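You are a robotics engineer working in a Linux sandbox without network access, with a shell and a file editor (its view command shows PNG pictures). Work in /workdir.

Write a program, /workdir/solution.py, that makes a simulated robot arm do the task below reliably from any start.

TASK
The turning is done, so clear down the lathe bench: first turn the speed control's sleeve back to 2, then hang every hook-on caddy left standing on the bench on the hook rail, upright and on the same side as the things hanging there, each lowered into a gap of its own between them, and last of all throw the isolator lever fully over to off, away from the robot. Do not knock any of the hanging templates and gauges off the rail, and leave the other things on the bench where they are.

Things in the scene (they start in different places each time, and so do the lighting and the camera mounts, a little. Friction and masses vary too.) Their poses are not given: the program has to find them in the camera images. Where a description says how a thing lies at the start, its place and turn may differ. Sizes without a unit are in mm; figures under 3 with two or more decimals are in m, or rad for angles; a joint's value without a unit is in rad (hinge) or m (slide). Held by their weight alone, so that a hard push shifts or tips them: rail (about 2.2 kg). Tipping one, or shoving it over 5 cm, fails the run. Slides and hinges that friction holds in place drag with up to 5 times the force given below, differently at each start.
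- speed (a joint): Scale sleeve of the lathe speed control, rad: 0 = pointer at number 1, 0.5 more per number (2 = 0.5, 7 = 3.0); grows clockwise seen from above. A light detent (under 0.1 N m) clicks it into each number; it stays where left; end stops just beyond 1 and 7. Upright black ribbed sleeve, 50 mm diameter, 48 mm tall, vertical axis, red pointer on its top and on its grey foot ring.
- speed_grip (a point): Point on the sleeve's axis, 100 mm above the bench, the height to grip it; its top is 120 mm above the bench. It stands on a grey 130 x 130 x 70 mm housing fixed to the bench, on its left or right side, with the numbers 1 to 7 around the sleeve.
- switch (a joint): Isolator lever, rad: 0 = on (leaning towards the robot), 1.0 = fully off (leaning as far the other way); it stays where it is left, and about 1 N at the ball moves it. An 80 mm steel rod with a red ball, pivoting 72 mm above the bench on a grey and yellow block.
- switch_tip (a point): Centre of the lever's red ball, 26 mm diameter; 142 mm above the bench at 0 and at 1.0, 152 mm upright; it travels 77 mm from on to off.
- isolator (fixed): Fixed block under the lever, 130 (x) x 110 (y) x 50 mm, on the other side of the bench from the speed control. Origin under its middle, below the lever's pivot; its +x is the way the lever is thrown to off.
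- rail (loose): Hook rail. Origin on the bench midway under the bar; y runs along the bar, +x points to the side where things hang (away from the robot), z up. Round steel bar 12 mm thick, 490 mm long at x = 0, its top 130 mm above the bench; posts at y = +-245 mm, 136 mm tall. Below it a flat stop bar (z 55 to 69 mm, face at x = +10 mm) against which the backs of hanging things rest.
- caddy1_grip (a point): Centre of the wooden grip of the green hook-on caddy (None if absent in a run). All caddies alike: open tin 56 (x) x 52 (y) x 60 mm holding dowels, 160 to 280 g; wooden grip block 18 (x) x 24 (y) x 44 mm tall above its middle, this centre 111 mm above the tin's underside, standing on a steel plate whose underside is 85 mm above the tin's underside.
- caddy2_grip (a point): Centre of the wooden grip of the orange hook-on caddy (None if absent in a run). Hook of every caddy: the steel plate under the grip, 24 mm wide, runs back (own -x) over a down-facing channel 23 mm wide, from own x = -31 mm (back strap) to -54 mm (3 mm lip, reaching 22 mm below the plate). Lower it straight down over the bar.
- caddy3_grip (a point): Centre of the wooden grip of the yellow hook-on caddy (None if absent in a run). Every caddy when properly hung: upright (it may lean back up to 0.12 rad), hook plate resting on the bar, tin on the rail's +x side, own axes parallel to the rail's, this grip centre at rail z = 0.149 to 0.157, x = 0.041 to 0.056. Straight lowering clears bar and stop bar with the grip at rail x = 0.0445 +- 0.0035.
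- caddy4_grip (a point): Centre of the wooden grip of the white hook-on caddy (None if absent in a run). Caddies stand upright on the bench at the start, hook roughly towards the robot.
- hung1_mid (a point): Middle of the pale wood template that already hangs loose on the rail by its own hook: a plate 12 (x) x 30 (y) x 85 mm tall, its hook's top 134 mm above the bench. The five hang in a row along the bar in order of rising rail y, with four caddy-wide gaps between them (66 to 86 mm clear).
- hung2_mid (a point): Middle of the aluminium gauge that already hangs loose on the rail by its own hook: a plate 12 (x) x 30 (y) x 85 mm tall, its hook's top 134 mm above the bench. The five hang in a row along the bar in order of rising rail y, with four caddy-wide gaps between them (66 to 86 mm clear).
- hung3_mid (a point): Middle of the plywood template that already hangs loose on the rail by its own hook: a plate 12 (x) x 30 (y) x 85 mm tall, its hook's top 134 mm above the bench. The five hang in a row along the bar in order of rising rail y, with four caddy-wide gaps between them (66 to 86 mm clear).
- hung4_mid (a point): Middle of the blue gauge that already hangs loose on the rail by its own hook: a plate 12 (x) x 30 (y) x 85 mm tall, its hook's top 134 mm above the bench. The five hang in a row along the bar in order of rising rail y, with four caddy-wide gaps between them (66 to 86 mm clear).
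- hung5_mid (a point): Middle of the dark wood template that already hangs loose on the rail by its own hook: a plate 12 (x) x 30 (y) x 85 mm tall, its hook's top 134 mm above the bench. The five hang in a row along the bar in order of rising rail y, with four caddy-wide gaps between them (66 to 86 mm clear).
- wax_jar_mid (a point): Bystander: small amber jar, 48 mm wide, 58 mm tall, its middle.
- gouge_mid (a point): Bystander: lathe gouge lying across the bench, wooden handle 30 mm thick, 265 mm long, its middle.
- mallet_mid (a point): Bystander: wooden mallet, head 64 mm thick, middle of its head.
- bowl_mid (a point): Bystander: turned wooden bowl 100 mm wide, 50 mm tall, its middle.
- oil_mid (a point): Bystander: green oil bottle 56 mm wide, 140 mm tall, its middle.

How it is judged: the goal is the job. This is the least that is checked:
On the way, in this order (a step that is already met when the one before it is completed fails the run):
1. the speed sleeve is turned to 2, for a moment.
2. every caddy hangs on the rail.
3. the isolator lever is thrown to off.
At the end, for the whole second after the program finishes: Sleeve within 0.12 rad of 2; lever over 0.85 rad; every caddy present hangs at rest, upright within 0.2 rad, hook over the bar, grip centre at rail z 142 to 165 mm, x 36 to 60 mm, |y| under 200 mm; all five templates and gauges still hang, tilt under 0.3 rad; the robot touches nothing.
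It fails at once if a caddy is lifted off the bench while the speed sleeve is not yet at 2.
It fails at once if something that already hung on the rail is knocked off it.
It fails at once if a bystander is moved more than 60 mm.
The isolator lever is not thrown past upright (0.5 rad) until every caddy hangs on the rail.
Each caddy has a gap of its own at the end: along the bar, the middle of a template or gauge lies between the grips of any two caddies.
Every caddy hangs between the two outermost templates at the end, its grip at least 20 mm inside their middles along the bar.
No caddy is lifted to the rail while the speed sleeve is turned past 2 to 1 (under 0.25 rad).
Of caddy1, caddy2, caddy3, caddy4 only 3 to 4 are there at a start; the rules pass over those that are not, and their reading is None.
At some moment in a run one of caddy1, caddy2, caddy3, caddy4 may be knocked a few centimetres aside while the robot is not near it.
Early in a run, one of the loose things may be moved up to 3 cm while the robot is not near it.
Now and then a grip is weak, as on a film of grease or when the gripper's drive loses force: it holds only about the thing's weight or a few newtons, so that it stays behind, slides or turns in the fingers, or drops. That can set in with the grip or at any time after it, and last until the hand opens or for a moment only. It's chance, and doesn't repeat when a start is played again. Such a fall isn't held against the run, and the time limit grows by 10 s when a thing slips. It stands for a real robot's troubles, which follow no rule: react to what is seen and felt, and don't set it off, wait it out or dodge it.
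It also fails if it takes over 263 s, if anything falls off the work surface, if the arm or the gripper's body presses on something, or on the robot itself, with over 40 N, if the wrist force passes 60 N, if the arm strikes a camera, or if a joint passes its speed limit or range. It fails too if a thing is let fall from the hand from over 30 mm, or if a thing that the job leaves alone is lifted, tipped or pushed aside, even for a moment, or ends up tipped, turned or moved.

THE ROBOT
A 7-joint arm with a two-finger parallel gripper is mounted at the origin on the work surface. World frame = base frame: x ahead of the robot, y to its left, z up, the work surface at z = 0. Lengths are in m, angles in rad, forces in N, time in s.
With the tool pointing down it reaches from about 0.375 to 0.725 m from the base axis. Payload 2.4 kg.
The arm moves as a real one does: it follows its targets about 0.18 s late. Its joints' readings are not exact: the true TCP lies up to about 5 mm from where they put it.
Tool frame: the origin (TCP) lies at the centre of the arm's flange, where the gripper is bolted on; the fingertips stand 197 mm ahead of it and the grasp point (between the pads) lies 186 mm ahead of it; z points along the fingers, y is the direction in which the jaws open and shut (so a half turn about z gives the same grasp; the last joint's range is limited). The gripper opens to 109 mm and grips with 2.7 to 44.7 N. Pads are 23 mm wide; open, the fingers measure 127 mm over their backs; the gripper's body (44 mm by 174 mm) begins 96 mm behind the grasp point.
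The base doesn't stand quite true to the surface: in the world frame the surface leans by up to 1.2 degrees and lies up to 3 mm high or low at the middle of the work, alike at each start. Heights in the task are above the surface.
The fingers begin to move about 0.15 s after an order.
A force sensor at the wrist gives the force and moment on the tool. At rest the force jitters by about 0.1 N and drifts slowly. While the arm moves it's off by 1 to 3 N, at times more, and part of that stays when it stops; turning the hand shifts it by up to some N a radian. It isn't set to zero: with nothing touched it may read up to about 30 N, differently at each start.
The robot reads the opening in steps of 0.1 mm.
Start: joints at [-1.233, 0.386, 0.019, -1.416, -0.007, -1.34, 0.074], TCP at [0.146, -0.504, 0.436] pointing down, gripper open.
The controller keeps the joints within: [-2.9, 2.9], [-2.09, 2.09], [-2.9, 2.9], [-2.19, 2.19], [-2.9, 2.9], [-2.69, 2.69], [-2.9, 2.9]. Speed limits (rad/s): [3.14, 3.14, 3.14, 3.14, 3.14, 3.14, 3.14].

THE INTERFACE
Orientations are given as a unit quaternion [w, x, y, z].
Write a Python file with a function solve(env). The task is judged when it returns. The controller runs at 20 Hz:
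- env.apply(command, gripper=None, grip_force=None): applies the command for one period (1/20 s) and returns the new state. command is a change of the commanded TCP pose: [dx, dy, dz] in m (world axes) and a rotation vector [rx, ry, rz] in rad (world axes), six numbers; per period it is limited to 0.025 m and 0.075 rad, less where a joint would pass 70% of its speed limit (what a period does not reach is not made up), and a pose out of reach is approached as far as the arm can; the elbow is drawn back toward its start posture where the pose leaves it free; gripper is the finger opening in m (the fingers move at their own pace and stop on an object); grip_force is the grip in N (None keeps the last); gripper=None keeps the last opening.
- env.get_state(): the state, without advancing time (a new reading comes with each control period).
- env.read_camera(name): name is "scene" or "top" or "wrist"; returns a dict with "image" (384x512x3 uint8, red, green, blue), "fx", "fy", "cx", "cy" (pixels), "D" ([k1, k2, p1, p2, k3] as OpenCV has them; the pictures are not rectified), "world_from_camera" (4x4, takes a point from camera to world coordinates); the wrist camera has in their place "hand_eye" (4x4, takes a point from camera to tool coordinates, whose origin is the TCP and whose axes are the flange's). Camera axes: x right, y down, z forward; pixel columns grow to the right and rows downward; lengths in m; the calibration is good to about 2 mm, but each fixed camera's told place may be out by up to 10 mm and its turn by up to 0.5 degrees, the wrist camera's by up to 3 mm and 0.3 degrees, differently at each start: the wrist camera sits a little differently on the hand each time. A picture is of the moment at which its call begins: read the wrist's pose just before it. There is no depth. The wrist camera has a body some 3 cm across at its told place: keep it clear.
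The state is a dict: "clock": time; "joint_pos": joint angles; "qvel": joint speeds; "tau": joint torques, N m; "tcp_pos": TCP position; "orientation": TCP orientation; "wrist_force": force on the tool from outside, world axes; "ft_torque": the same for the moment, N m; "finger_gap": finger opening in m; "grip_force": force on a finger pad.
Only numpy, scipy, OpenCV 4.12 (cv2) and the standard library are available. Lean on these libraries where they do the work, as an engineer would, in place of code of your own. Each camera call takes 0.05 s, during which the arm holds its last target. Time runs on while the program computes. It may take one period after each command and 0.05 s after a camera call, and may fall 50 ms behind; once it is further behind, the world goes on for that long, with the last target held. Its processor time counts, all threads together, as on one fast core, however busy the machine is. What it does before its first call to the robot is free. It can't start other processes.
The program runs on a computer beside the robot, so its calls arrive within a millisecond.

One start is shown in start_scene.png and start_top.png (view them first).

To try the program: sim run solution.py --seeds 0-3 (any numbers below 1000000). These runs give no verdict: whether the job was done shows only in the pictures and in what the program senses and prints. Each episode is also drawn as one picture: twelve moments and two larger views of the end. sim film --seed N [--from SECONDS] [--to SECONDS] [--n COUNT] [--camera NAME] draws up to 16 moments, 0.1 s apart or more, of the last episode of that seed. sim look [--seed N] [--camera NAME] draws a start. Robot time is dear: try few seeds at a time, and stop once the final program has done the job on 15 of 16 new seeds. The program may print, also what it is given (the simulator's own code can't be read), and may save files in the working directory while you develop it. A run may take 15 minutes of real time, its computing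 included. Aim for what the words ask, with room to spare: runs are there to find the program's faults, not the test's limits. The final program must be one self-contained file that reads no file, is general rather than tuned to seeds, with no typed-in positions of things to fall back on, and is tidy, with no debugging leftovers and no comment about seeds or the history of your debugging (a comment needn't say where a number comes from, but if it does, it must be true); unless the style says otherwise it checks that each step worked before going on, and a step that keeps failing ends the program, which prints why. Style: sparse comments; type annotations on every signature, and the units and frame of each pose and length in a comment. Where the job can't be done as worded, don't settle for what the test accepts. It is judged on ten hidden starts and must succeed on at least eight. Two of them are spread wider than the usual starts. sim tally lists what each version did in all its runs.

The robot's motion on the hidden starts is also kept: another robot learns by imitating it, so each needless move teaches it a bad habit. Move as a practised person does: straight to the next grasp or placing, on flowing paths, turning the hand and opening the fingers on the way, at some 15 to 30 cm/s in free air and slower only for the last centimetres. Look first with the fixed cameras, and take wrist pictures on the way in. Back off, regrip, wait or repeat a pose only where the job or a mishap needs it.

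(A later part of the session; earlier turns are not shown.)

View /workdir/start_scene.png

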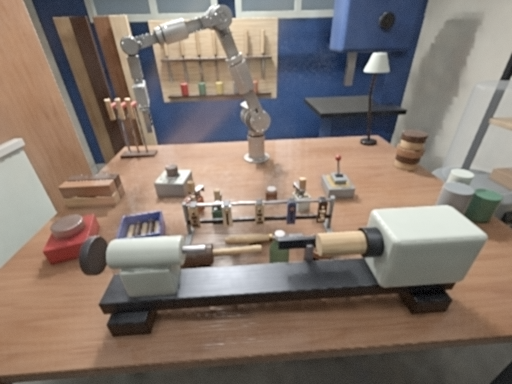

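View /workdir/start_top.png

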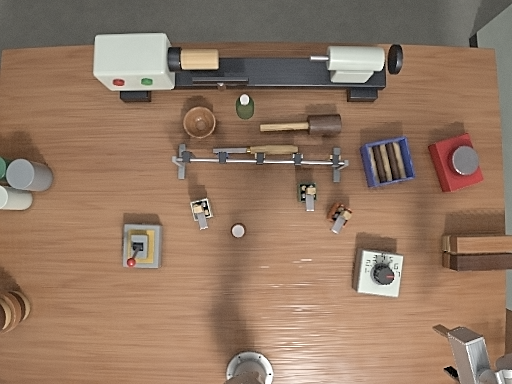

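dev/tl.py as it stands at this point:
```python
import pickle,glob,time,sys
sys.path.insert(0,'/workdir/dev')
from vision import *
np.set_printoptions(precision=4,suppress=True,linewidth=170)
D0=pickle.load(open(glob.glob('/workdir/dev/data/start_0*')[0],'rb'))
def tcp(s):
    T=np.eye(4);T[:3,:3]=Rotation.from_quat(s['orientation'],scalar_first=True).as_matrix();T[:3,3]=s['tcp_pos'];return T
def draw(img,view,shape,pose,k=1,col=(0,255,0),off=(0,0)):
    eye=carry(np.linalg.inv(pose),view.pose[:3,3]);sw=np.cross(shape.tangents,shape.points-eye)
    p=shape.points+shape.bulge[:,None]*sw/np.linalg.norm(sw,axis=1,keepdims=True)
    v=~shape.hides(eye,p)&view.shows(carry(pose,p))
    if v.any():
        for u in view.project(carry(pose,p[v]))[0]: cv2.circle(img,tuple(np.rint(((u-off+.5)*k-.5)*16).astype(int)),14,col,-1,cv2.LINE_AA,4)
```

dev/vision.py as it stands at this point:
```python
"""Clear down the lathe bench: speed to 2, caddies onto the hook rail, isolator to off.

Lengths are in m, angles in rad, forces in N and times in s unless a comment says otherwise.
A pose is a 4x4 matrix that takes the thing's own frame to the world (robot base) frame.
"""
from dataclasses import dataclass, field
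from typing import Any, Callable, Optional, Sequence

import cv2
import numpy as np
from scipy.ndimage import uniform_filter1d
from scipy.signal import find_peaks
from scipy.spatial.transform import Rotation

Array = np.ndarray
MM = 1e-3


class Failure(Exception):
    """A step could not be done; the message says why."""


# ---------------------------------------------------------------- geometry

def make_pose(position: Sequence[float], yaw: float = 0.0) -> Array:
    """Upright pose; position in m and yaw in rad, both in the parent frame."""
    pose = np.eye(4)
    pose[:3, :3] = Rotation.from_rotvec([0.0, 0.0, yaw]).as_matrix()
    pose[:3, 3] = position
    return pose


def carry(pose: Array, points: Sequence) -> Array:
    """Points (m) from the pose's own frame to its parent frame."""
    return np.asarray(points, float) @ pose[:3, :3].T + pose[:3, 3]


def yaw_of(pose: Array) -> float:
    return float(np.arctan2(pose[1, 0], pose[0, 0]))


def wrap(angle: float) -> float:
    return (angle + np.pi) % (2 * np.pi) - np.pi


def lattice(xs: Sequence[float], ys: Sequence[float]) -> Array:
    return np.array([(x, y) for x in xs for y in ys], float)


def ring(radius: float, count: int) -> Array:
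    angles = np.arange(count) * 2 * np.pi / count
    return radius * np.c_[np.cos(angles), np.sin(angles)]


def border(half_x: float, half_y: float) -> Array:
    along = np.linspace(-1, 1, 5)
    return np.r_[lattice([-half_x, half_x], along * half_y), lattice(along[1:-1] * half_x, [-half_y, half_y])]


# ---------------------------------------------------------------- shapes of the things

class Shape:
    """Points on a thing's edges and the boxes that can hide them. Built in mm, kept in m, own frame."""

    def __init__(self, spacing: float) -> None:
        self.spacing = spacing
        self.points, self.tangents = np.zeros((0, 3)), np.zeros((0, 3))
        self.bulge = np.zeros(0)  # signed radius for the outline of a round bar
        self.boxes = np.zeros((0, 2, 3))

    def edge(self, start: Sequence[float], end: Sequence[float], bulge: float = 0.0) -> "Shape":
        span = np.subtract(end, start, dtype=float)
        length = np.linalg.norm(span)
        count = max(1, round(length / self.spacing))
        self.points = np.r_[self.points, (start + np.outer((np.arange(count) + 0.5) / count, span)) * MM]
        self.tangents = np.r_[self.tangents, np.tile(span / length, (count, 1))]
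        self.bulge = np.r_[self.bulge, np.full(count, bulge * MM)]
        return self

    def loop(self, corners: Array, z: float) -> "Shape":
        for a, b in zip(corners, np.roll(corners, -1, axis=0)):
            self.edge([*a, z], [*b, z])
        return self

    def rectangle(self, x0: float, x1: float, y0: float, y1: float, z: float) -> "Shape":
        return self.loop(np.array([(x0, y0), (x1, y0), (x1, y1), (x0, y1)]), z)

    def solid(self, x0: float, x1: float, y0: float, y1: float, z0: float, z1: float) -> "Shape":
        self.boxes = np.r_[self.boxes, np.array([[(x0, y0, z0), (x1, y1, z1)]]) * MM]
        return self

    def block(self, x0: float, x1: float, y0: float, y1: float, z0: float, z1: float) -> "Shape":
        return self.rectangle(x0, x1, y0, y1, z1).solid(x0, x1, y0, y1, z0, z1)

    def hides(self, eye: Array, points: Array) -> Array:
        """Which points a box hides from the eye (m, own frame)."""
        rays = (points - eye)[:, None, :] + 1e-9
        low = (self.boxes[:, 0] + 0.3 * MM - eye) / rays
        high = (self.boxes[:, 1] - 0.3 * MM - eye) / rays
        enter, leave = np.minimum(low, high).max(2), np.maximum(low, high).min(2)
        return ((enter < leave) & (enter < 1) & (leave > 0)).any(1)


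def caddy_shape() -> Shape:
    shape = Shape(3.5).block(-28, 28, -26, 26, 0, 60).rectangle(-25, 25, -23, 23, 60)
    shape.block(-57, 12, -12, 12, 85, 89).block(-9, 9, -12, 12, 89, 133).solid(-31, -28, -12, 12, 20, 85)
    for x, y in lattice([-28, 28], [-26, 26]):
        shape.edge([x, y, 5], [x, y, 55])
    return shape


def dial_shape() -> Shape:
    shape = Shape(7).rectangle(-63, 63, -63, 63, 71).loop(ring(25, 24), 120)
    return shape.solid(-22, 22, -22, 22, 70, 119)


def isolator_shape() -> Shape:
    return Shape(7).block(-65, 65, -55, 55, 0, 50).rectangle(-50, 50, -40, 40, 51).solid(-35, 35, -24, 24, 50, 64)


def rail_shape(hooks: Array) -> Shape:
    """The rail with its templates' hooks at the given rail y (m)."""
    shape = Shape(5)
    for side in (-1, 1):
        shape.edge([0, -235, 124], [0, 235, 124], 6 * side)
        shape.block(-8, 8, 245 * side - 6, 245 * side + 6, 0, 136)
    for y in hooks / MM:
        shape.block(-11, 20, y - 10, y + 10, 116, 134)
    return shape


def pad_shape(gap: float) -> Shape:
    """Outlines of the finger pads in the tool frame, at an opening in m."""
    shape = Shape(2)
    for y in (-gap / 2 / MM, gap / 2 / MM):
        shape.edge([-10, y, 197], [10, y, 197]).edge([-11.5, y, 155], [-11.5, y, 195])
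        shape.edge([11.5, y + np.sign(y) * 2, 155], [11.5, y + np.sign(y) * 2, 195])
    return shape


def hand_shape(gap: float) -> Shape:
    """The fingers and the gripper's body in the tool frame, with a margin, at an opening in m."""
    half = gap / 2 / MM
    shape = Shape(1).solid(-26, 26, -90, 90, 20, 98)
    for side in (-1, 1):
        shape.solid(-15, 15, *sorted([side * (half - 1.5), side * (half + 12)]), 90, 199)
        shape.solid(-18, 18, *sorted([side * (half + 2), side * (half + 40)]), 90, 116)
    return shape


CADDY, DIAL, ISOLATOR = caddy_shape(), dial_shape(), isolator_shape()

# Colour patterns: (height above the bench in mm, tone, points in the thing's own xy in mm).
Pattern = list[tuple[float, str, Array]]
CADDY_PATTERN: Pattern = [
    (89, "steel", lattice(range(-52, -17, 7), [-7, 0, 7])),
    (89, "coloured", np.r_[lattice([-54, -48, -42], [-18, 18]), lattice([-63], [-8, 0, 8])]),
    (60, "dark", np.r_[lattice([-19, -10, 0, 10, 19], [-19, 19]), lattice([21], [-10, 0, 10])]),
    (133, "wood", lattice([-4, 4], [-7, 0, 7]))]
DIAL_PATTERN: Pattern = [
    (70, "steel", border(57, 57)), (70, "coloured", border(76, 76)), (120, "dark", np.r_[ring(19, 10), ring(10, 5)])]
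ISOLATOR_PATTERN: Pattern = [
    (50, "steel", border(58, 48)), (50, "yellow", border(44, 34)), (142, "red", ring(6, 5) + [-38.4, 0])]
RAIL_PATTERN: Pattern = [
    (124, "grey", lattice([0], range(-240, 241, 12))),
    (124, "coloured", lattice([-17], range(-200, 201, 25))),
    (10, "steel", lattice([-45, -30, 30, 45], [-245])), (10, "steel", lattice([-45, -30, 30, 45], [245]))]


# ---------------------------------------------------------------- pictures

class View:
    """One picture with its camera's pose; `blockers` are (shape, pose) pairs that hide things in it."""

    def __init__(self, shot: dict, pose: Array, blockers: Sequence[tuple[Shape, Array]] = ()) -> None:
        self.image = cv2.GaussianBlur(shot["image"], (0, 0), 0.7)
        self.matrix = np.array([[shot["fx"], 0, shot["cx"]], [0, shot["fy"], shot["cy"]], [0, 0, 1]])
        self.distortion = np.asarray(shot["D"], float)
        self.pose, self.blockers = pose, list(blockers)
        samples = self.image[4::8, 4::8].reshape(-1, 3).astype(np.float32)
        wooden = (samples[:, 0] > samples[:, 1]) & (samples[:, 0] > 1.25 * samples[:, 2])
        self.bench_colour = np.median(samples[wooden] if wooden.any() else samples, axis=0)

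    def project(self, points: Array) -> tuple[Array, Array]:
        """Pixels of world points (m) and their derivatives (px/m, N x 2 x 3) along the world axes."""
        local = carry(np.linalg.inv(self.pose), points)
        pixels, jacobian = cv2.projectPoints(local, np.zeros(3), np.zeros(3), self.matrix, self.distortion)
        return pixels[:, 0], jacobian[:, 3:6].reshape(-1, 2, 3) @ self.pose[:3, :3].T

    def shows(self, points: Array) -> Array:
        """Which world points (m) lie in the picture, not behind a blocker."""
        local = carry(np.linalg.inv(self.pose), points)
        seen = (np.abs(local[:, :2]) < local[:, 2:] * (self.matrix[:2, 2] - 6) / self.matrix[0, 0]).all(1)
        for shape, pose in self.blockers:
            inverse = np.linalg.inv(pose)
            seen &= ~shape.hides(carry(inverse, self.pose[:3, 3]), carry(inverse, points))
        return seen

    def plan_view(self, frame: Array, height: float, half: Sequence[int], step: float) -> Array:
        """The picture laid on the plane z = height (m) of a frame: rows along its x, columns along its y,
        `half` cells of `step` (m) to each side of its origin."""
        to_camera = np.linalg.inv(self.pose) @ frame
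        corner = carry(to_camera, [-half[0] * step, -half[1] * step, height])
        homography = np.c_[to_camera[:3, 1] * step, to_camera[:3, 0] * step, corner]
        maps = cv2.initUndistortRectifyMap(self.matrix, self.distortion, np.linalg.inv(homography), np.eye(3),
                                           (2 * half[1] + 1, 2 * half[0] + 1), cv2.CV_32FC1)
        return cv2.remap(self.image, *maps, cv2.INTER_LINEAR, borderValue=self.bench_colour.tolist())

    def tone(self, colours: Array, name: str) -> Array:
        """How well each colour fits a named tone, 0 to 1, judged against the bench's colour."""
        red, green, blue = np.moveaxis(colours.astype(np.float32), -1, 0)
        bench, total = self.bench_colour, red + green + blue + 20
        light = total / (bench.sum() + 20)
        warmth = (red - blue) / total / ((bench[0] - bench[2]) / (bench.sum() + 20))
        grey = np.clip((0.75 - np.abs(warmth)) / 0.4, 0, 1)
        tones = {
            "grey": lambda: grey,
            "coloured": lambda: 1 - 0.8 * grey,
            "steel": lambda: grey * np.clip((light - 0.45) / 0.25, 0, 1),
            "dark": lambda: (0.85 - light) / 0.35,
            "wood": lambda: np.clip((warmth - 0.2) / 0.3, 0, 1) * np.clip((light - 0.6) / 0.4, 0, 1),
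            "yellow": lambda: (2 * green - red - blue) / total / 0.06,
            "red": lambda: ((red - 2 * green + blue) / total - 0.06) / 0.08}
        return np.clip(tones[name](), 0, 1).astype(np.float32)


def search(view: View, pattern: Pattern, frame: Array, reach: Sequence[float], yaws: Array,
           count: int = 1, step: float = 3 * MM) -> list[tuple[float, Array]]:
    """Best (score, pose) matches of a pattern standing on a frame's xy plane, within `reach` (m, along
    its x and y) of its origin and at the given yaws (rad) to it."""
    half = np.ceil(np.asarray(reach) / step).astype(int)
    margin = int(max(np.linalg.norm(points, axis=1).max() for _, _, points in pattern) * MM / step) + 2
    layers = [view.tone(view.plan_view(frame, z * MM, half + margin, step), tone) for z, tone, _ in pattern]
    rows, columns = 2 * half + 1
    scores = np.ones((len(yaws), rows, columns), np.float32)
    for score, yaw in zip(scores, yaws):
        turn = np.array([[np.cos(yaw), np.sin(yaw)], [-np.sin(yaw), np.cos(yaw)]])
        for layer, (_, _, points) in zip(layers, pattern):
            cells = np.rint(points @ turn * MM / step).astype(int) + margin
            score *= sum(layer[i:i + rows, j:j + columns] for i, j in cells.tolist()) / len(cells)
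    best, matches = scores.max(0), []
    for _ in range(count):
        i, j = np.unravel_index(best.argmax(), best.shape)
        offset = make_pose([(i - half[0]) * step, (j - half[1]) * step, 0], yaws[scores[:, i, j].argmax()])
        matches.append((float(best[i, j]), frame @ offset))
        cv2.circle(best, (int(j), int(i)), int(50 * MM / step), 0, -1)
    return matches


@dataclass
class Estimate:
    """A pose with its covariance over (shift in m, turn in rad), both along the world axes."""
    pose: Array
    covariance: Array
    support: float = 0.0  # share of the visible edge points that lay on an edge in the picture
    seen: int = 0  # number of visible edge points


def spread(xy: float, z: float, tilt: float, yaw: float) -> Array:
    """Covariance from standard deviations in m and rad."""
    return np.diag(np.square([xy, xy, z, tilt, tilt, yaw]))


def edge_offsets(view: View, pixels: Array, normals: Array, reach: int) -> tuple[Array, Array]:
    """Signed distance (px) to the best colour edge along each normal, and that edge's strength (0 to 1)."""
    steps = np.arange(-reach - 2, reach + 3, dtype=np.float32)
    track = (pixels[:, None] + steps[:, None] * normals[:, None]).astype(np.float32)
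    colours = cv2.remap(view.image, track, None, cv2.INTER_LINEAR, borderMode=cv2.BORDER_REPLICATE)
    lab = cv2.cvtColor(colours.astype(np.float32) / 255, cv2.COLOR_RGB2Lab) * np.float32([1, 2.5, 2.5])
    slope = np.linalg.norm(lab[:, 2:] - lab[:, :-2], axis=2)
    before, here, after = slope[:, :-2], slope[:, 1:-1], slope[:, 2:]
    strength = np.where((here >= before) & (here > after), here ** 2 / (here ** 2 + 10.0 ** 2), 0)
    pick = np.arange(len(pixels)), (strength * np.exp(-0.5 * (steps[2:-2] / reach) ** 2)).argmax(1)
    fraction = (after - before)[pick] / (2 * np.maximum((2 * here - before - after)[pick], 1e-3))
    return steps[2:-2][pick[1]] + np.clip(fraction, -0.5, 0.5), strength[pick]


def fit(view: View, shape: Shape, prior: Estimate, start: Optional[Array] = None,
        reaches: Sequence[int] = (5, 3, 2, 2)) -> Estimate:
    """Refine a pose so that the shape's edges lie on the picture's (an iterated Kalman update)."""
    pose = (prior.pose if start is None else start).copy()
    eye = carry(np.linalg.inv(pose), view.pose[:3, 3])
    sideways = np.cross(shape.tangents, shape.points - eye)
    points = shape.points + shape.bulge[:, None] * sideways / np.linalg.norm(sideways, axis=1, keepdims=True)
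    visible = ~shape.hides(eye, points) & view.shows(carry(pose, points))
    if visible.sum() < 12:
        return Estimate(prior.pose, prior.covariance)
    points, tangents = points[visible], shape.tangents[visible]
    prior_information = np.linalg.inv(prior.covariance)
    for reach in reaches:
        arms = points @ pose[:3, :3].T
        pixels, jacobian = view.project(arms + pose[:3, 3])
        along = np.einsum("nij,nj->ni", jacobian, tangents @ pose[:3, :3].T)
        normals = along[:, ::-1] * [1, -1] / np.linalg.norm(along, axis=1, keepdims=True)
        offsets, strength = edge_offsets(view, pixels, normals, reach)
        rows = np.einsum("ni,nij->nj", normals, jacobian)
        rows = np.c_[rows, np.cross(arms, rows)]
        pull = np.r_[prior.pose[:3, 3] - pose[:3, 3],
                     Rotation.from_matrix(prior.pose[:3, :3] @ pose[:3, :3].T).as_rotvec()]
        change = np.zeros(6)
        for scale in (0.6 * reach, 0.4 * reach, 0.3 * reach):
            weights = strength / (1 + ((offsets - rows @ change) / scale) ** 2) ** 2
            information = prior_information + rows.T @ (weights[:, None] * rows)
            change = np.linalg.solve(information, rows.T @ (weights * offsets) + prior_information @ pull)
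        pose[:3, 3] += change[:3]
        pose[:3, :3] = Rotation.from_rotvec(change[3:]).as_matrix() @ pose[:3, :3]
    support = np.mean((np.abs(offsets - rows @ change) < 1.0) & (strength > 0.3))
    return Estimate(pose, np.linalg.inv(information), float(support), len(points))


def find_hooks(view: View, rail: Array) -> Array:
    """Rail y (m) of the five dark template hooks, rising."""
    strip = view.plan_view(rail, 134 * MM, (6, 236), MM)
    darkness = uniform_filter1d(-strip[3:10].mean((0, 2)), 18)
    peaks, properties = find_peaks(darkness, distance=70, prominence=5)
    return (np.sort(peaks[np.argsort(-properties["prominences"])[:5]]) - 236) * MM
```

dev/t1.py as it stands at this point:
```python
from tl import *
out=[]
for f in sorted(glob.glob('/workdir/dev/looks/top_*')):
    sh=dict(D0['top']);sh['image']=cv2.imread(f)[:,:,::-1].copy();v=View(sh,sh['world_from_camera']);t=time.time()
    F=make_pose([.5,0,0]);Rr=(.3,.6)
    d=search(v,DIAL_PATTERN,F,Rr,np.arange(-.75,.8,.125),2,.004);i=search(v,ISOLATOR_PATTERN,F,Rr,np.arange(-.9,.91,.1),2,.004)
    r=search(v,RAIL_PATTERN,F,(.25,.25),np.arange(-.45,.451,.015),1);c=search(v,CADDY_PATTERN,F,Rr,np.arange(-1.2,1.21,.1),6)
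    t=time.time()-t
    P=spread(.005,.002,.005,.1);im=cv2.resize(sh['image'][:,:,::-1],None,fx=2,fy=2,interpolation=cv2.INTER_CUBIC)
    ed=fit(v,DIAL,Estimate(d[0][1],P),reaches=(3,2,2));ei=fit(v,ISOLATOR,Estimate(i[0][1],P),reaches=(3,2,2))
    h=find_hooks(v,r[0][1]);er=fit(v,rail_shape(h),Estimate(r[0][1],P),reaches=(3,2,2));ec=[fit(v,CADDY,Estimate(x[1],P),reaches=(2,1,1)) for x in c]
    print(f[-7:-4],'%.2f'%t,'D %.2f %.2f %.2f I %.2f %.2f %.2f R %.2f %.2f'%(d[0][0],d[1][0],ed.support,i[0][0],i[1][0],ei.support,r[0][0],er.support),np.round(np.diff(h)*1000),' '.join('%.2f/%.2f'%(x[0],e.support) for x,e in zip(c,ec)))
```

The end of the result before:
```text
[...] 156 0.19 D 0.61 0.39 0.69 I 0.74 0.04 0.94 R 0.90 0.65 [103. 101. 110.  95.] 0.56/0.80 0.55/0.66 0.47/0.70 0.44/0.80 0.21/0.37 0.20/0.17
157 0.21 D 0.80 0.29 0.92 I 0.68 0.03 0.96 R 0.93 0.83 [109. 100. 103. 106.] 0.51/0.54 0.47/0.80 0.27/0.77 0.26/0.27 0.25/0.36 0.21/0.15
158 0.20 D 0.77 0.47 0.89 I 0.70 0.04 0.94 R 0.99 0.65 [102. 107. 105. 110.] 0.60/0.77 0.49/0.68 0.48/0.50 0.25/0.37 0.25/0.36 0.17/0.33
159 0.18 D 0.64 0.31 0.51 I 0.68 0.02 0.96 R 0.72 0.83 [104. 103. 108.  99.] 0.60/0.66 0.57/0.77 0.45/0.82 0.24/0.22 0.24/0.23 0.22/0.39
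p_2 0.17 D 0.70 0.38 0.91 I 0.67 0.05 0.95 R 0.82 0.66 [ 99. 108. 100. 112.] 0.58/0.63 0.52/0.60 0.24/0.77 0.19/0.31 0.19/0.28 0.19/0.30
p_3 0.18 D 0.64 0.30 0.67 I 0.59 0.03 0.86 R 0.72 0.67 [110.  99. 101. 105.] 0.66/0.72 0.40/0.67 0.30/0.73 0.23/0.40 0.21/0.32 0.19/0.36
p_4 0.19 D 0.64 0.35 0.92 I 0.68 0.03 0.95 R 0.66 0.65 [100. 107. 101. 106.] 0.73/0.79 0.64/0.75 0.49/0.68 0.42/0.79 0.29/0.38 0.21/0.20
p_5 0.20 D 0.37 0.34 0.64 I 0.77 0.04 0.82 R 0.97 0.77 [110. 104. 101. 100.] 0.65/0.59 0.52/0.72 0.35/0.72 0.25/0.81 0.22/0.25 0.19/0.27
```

```bash
cd /workdir/dev; cat > t2.py <<'E'
from tl import *
rows=[]
for n in sys.argv[1:]:
    sh=dict(D0['top']);sh['image']=cv2.imread(f'looks/top_{n}.png')[:,:,::-1].copy();v=View(sh,sh['world_from_camera'])
    im=v.image[130:310,70:450]
    rows.append(np.hstack([sh['image'][130:310,70:450,::-1]]+[cv2.cvtColor((v.tone(im,t)*255).astype('uint8'),cv2.COLOR_GRAY2BGR) for t in ('steel','dark','wood')]))
    print(n,v.bench_colour)
cv2.imwrite('a.png',np.vstack(rows))
E
python3 t2.py 1 100 107 113 121 116 126 2
```

View /workdir/dev/a.png

```text
1 [161. 120.  93.]
100 [162. 125.  98.]
107 [156. 114.  85.]
113 [157. 121.  94.]
121 [149. 111.  84.]
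116 [163. 124.  96.]
126 [154. 114.  86.]
2 [146. 110.  82.]
```

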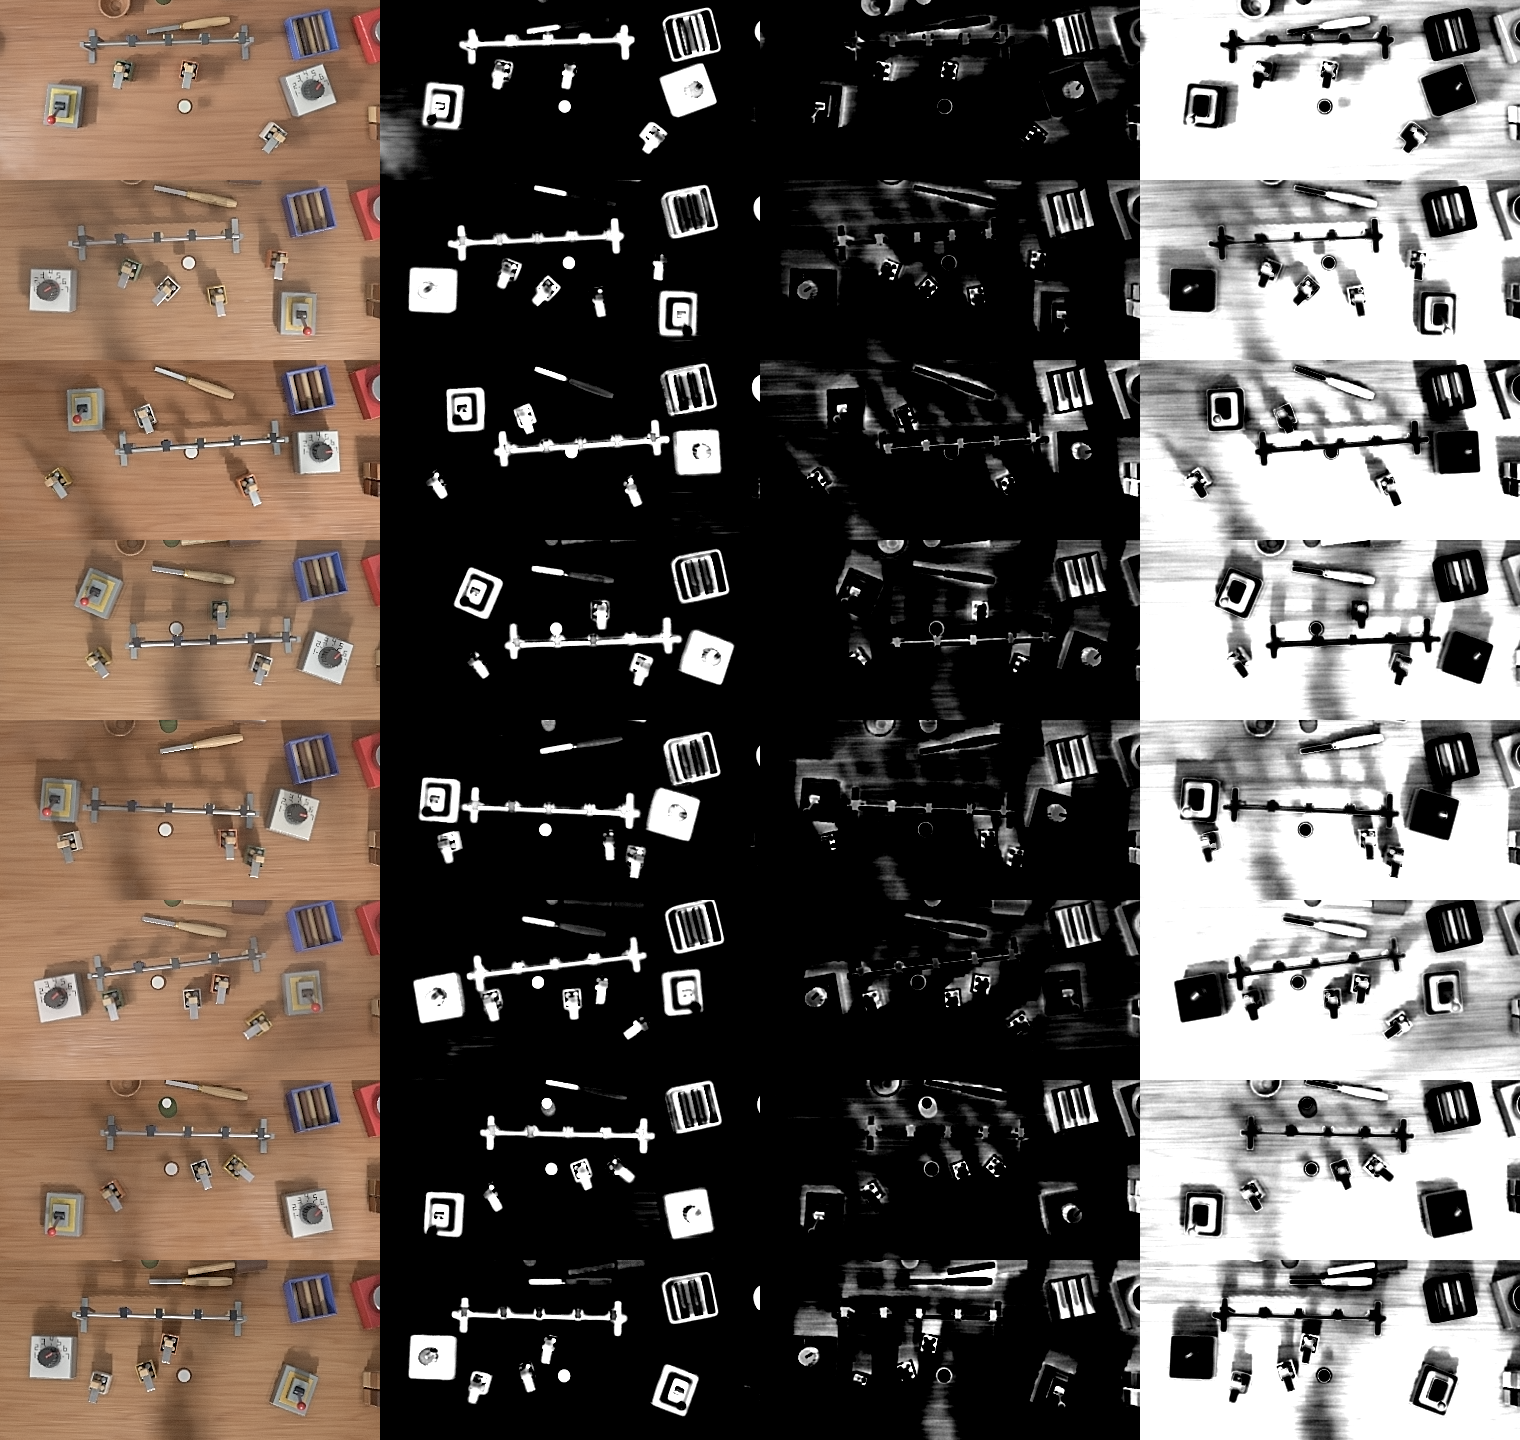

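```bash
cd /workdir/dev; python3 - <<'E'
s=open('vision.py').read()
s=s.replace('''    (60, "dark", np.r_[lattice([-19, -10, 0, 10, 19], [-19, 19]), lattice([21], [-10, 0, 10])]),
''','''    (60, "dark", np.r_[lattice([-19, -10, 0, 10, 19], [-19, 19]), lattice([21], [-10, 0, 10])]),
    (60, "foreign", border(25, 23)), (45, "coloured", border(44, 42)),
''')
s=s.replace('''(70, "steel", border(57, 57)), (70, "coloured", border(76, 76)), (120, "dark", np.r_[ring(19, 10), ring(10, 5)])]''',
'''(70, "pale", np.r_[border(57, 57), border(44, 44)]), (70, "coloured", border(72, 72)),
    (120, "dark", np.r_[ring(21, 10), ring(10, 5)]), (120, "grey", ring(18, 8))]''')
s=s.replace('''"dark": lambda: (0.85 - light) / 0.35,''','''"pale": lambda: grey * np.clip((light - 0.8) / 0.4, 0, 1),
            "dark": lambda: (1.1 - light) / 0.45,
            "foreign": lambda: np.maximum.reduce([grey, (0.7 - light) / 0.25, np.abs(hue) / 0.035 - 0.4]),''')
s=s.replace('''        grey = np.clip(''','''        hue = (2 * green - red - blue) / total - (3 * bench[1] - bench.sum()) / (bench.sum() + 20)
        grey = np.clip(''')
open('vision.py','w').write(s)
E
cat > t1.py <<'E'
from tl import *
out=[]
for f in sorted(glob.glob('/workdir/dev/looks/top_*')):
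    sh=dict(D0['top']);sh['image']=cv2.imread(f)[:,:,::-1].copy();v=View(sh,sh['world_from_camera']);t=time.time()
    F=make_pose([.5,0,0]);Rr=(.3,.6)
    d=search(v,DIAL_PATTERN,F,Rr,np.arange(-.75,.8,.075),2,.004)
    c=search(v,CADDY_PATTERN,F,Rr,np.arange(-1.2,1.21,.1),8)
    P=spread(.005,.002,.005,.1)
    ed=fit(v,DIAL,Estimate(d[0][1],P),reaches=(3,2,2))
    ec=[fit(v,CADDY,Estimate(x[1],P),reaches=(2,1,1)) for x in c]
    o=sorted([(x[0]*e.support,x[0],e.support) for x,e in zip(c,ec)])[::-1][:5]
    print(f[-7:-4],'D %.2f %.2f %.2f |'%(d[0][0],d[1][0],ed.support),' '.join('%.2f(%.2f/%.2f)'%x for x in o[2:]))
E
python3 t1.py
```

```text
p_0 D 0.75 0.28 0.90 | 0.46(0.60/0.78) 0.18(0.28/0.65) 0.05(0.13/0.36)
p_1 D 0.72 0.29 0.86 | 0.10(0.19/0.52) 0.08(0.25/0.30) 0.07(0.17/0.42)
100 D 0.59 0.20 0.71 | 0.28(0.49/0.56) 0.17(0.25/0.68) 0.06(0.16/0.40)
101 D 0.73 0.23 0.94 | 0.36(0.50/0.72) 0.26(0.39/0.65) 0.06(0.15/0.40)
102 D 0.65 0.24 0.79 | 0.22(0.38/0.57) 0.20(0.28/0.71) 0.07(0.17/0.38)
103 D 0.77 0.20 0.93 | 0.29(0.39/0.74) 0.21(0.35/0.61) 0.05(0.15/0.35)
104 D 0.75 0.25 0.93 | 0.43(0.56/0.77) 0.17(0.29/0.58) 0.07(0.18/0.37)
105 D 0.76 0.25 0.90 | 0.26(0.38/0.69) 0.07(0.20/0.34) 0.05(0.18/0.26)
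106 D 0.35 0.30 0.35 | 0.29(0.42/0.69) 0.20(0.29/0.67) 0.06(0.18/0.31)
107 D 0.71 0.29 0.96 | 0.07(0.15/0.48) 0.06(0.18/0.32) 0.05(0.15/0.33)
108 D 0.61 0.25 0.65 | 0.38(0.64/0.60) 0.09(0.21/0.41) 0.06(0.16/0.40)
109 D 0.62 0.25 0.80 | 0.39(0.52/0.76) 0.18(0.34/0.55) 0.09(0.18/0.50)
110 D 0.74 0.28 0.89 | 0.35(0.51/0.69) 0.20(0.37/0.55) 0.07(0.19/0.35)
111 D 0.67 0.20 0.66 | 0.35(0.43/0.80) 0.22(0.35/0.63) 0.08(0.17/0.47)
112 D 0.75 0.24 0.93 | 0.22(0.42/0.52) 0.06(0.16/0.36) 0.06(0.17/0.34)
113 D 0.63 0.25 0.90 | 0.27(0.39/0.69) 0.04(0.17/0.24) 0.04(0.13/0.29)
114 D 0.68 0.19 0.96 | 0.27(0.45/0.59) 0.07(0.18/0.39) 0.05(0.17/0.29)
115 D 0.72 0.23 0.92 | 0.38(0.49/0.77) 0.19(0.39/0.48) 0.06(0.23/0.27)
116 D 0.65 0.20 0.91 | 0.36(0.47/0.76) 0.25(0.35/0.71) 0.06(0.14/0.47)
117 D 0.72 0.21 0.91 | 0.40(0.54/0.74) 0.22(0.42/0.54) 0.07(0.15/0.49)
118 D 0.82 0.25 0.88 | 0.42(0.67/0.63) 0.12(0.22/0.56) 0.06(0.16/0.36)
119 D 0.64 0.25 0.75 | 0.35(0.55/0.63) 0.21(0.31/0.66) 0.07(0.22/0.31)
120 D 0.88 0.23 0.81 | 0.15(0.33/0.44) 0.07(0.19/0.36) 0.06(0.14/0.40)
121 D 0.68 0.25 0.88 | 0.18(0.28/0.66) 0.07(0.19/0.35) 0.06(0.14/0.42)
122 D 0.80 0.23 0.53 | 0.32(0.50/0.64) 0.13(0.30/0.44) 0.06(0.15/0.38)
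123 D 0.75 0.24 0.76 | 0.23(0.38/0.59) 0.08(0.17/0.46) 0.07(0.20/0.36)
124 D 0.69 0.28 0.94 | 0.19(0.28/0.69) 0.07(0.16/0.46) 0.06(0.23/0.27)
125 D 0.69 0.25 0.93 | 0.31(0.47/0.67) 0.08(0.17/0.48) 0.06(0.13/0.47)
126 D 0.61 0.29 0.84 | 0.15(0.24/0.62) 0.08(0.20/0.42) 0.06(0.15/0.38)
127 D 0.59 0.25 0.78 | 0.21(0.25/0.84) 0.10(0.19/0.55) 0.07(0.19/0.38)
128 D 0.83 0.22 0.55 | 0.27(0.44/0.63) 0.19(0.29/0.66) 0.05(0.15/0.36)
129 D 0.72 0.21 0.70 | 0.32(0.50/0.63) 0.15(0.29/0.53) 0.04(0.21/0.22)
130 D 0.81 0.21 0.65 | 0.36(0.51/0.70) 0.18(0.29/0.62) 0.08(0.21/0.38)
131 D 0.74 0.29 0.71 | 0.46(0.72/0.63) 0.11(0.25/0.45) 0.06(0.17/0.37)
132 D 0.81 0.25 0.94 | 0.29(0.48/0.59) 0.10(0.23/0.43) 0.09(0.20/0.46)
133 D 0.72 0.24 0.83 | 0.18(0.34/0.52) 0.05(0.16/0.30) 0.05(0.13/0.36)
134 D 0.78 0.17 0.92 | 0.08(0.17/0.44) 0.08(0.20/0.39) 0.05(0.16/0.35)
135 D 0.66 0.22 0.72 | 0.25(0.33/0.77) 0.24(0.47/0.53) 0.07(0.22/0.31)
136 D 0.72 0.17 0.84 | 0.19(0.29/0.65) 0.07(0.18/0.39) 0.04(0.14/0.32)
137 D 0.79 0.28 0.60 | 0.20(0.28/0.70) 0.06(0.17/0.38) 0.05(0.17/0.28)
138 D 0.70 0.19 0.89 | 0.15(0.23/0.64) 0.06(0.19/0.32) 0.05(0.16/0.34)
139 D 0.72 0.19 0.55 | 0.28(0.42/0.68) 0.05(0.17/0.32) 0.04(0.14/0.31)
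140 D 0.69 0.27 0.89 | 0.41(0.55/0.75) 0.14(0.23/0.62) 0.07(0.19/0.35)
141 D 0.72 0.20 0.98 | 0.34(0.47/0.73) 0.07(0.15/0.44) 0.06(0.18/0.34)
142 D 0.69 0.19 0.90 | 0.44(0.55/0.79) 0.14(0.27/0.52) 0.07(0.25/0.27)
143 D 0.72 0.27 0.91 | 0.17(0.29/0.59) 0.06(0.14/0.42) 0.03(0.18/0.20)
144 D 0.66 0.21 0.83 | 0.11(0.17/0.66) 0.06(0.15/0.37) 0.05(0.17/0.29)
145 D 0.64 0.28 0.92 | 0.34(0.43/0.81) 0.17(0.28/0.63) 0.06(0.21/0.30)
146 D 0.67 0.21 0.82 | 0.32(0.46/0.69) 0.11(0.24/0.44) 0.06(0.15/0.40)
147 D 0.64 0.28 0.79 | 0.19(0.31/0.61) 0.05(0.15/0.36) 0.05(0.17/0.30)
148 D 0.63 0.20 0.91 | 0.40(0.53/0.77) 0.13(0.22/0.58) 0.08(0.24/0.34)
149 D 0.62 0.27 0.98 | 0.22(0.33/0.67) 0.06(0.16/0.36) 0.06(0.19/0.31)
150 D 0.72 0.25 0.89 | 0.36(0.56/0.65) 0.17(0.34/0.50) 0.06(0.17/0.34)
151 D 0.71 0.21 0.69 | 0.30(0.49/0.62) 0.08(0.22/0.36) 0.07(0.19/0.35)
152 D 0.80 0.24 0.72 | 0.29(0.37/0.79) 0.14(0.33/0.43) 0.07(0.19/0.37)
153 D 0.70 0.13 0.71 | 0.28(0.44/0.64) 0.16(0.31/0.53) 0.07(0.19/0.35)
154 D 0.71 0.20 0.90 | 0.35(0.54/0.66) 0.19(0.29/0.65) 0.05(0.18/0.28)
155 D 0.83 0.21 0.92 | 0.21(0.46/0.46) 0.19(0.34/0.57) 0.08(0.19/0.41)
156 D 0.74 0.21 0.69 | 0.40(0.57/0.70) 0.16(0.24/0.66) 0.06(0.20/0.32)
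157 D 0.73 0.21 0.91 | 0.17(0.33/0.52) 0.08(0.22/0.36) 0.08(0.18/0.42)
158 D 0.87 0.20 0.89 | 0.22(0.37/0.58) 0.07(0.15/0.43) 0.06(0.18/0.34)
159 D 0.73 0.21 0.51 | 0.41(0.61/0.67) 0.07(0.19/0.39) 0.06(0.20/0.29)
p_2 D 0.78 0.24 0.91 | 0.12(0.25/0.50) 0.06(0.15/0.38) 0.05(0.14/0.33)
p_3 D 0.68 0.27 0.68 | 0.27(0.40/0.67) 0.07(0.15/0.48) 0.05(0.14/0.35)
p_4 D 0.66 0.23 0.90 | 0.38(0.49/0.77) 0.29(0.43/0.68) 0.09(0.24/0.38)
p_5 D 0.61 0.18 0.96 | 0.28(0.35/0.81) 0.27(0.45/0.59) 0.06(0.15/0.41)
```

```bash
cd /workdir/dev; cat > t3.py <<'E'
from tl import *
out=[]
for f in sorted(glob.glob('/workdir/dev/looks/top_*')):
    sh=dict(D0['top']);sh['image']=cv2.imread(f)[:,:,::-1].copy();v=View(sh,sh['world_from_camera']);t=time.time()
    F=make_pose([.5,0,0]);Rr=(.3,.6)
    c=search(v,CADDY_PATTERN,F,Rr,np.arange(-1.2,1.21,.1),8)
    P=spread(.005,.002,.005,.1)
    for x in c:
        e=fit(v,CADDY,Estimate(x[1],P),reaches=(2,1,1));out.append((x[0]*e.support,x[0],e,v,sh,f[-7:-4]))
out.sort(key=lambda o:-o[0]);out=[o for o in out if o[0]<.16][:60]
c=[]
for s,p,e,v,sh,n in out:
    u=v.project(carry(e.pose,[[-.01,0,.07]]))[0][0];u=np.rint(u).astype(int)
    im=cv2.resize(cv2.getRectSubPix(sh['image'][:,:,::-1].copy(),(51,51),tuple(map(float,u))),(153,153),interpolation=cv2.INTER_CUBIC)
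    a=(v.project(carry(e.pose,[[0,0,.089],[-.057,0,.089]]))[0]-u+25.5)*3;cv2.line(im,*[tuple(map(int,q)) for q in a],(0,255,0),1)
    cv2.putText(im,'%s %.2f %.2f'%(n,p,e.support),(0,12),0,.5,(0,255,255),1);c.append(im)
cv2.imwrite('a.png',np.vstack([np.hstack(c[i:i+10]) for i in range(0,60,10)]))
E
python3 t3.py
```

View /workdir/dev/a.png

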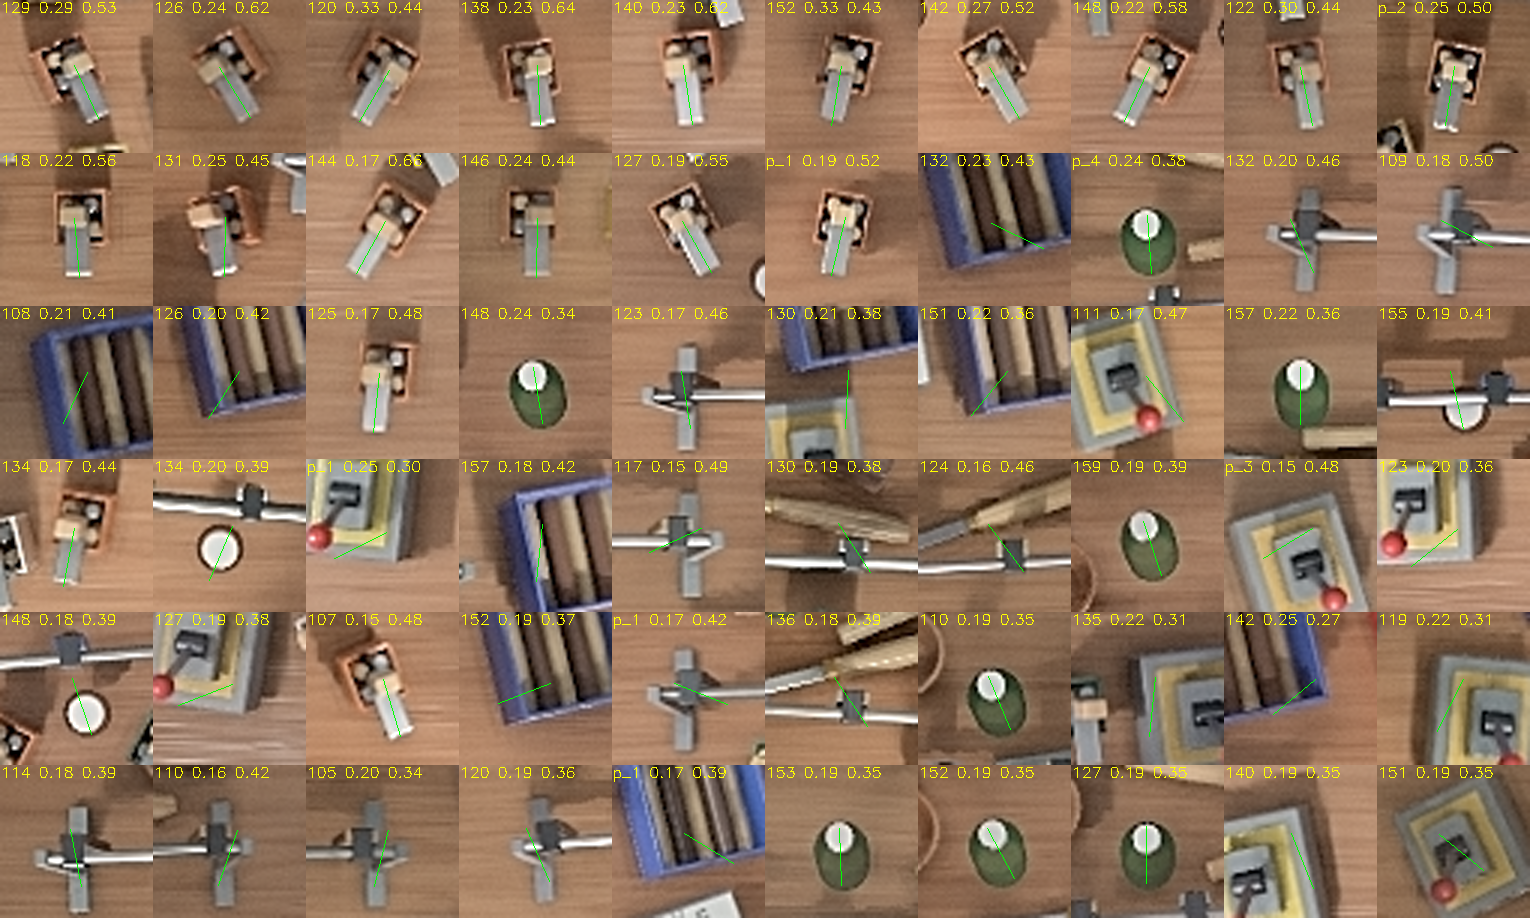

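```bash
cd /workdir/dev; python3 - <<'E'
s=open('vision.py').read()
s=s.replace("np.abs(hue) / 0.035 - 0.4]","np.abs(hue) / 0.035 - 0.4,\n                                                  (warmth - 1.1) / 0.25]")
s=s.replace("np.abs(warmth)) / 0.4, 0, 1)","np.maximum(warmth, -2 * warmth)) / 0.4, 0, 1)")
open('vision.py','w').write(s)
E
cat > t4.py <<'E'
from tl import *
out=[]
G=CADDY_PATTERN+[(89,'steel',lattice([-52,-46,-40],[-8,0,8])),(89,'steel',lattice([-30,-24,-18],[-8,0,8])),(133,'pale',lattice([-4,4],[-7,0,7])),(133,'dark',lattice([-4,4],[-7,0,7])),(133,'grey',lattice([-4,4],[-7,0,7])),(60,'dark',lattice([-19,-10,0,10,19],[-19])),(60,'dark',lattice([-19,-10,0,10,19],[19])),(45,'foreign',border(44,42))]
for f in sorted(glob.glob('/workdir/dev/looks/top_*')):
    sh=dict(D0['top']);sh['image']=cv2.imread(f)[:,:,::-1].copy();v=View(sh,sh['world_from_camera']);t=time.time()
    F=make_pose([.5,0,0]);Rr=(.3,.6)
    c=search(v,CADDY_PATTERN,F,Rr,np.arange(-1.2,1.21,.1),10)
    P=spread(.005,.002,.005,.1)
    for x in c:
        e=fit(v,CADDY,Estimate(x[1],P),reaches=(2,1,1))
        g=[search(v,[p],x[1],(0,0),[0])[0][0] for p in G]
        out.append([x[0]*e.support,x[0],e.support]+g)
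o=np.array(out);np.set_printoptions(precision=2)
print(np.histogram(o[:,0],np.arange(0,.3,.02))[0])
print(['prod','pat','sup']+[g[1] for g in G])
print(np.percentile(o[o[:,0]>.12],[0,2,10,50,90,98,100],axis=0));print(np.percentile(o[(o[:,0]<.11)&(o[:,0]>.04)],[0,10,50,90,98,100],axis=0))
E
python3 t4.py
```

```text
[  7 144 191  77  11   3   5   5   8  13   7   9   4  11]
['prod', 'pat', 'sup', 'steel', 'coloured', 'dark', 'foreign', 'coloured', 'wood', 'steel', 'steel', 'pale', 'dark', 'grey', 'dark', 'dark', 'foreign']
[[0.12 0.23 0.43 0.95 0.76 0.4  0.24 0.83 0.8  0.81 0.76 0.08 0.   0.09 0.02 0.   0.06]
 [0.14 0.25 0.47 1.   0.87 0.47 0.38 0.86 0.82 0.88 0.9  0.16 0.   0.16 0.11 0.06 0.06]
 [0.19 0.3  0.58 1.   0.93 0.57 0.48 0.9  0.91 0.95 0.98 0.27 0.   0.27 0.32 0.19 0.06]
 [0.37 0.53 0.71 1.   0.99 0.69 0.9  0.94 0.99 1.   1.   0.49 0.   0.49 0.73 0.7  0.1 ]
 [0.52 0.71 0.8  1.   1.   0.88 0.99 0.95 1.   1.   1.   0.66 0.   0.66 0.97 0.95 0.2 ]
 [0.62 0.83 0.84 1.   1.   0.97 1.   0.95 1.   1.   1.   0.76 0.07 0.76 1.   1.   0.29]
 [0.73 0.86 0.87 1.   1.   0.98 1.   0.95 1.   1.   1.   0.77 0.23 0.77 1.   1.   0.36]]
[[0.04 0.11 0.18 0.39 0.64 0.25 0.27 0.45 0.35 0.   0.09 0.   0.   0.   0.   0.   0.07]
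 [0.04 0.13 0.27 0.55 0.76 0.39 0.51 0.67 0.64 0.43 0.41 0.   0.   0.   0.22 0.14 0.12]
 [0.05 0.16 0.34 0.81 0.84 0.54 0.67 0.85 0.88 0.71 0.72 0.07 0.25 0.13 0.66 0.56 0.4 ]
 [0.07 0.2  0.42 1.   0.98 0.76 0.9  0.94 1.   0.93 0.98 0.3  0.48 0.47 0.89 0.86 0.67]
 [0.09 0.23 0.49 1.   1.   0.88 1.   0.97 1.   1.   1.   0.6  0.59 0.71 1.   0.97 0.82]
 [0.11 0.25 0.55 1.   1.   0.97 1.   1.   1.   1.   1.   0.74 0.66 0.76 1.   1.   0.87]]
```

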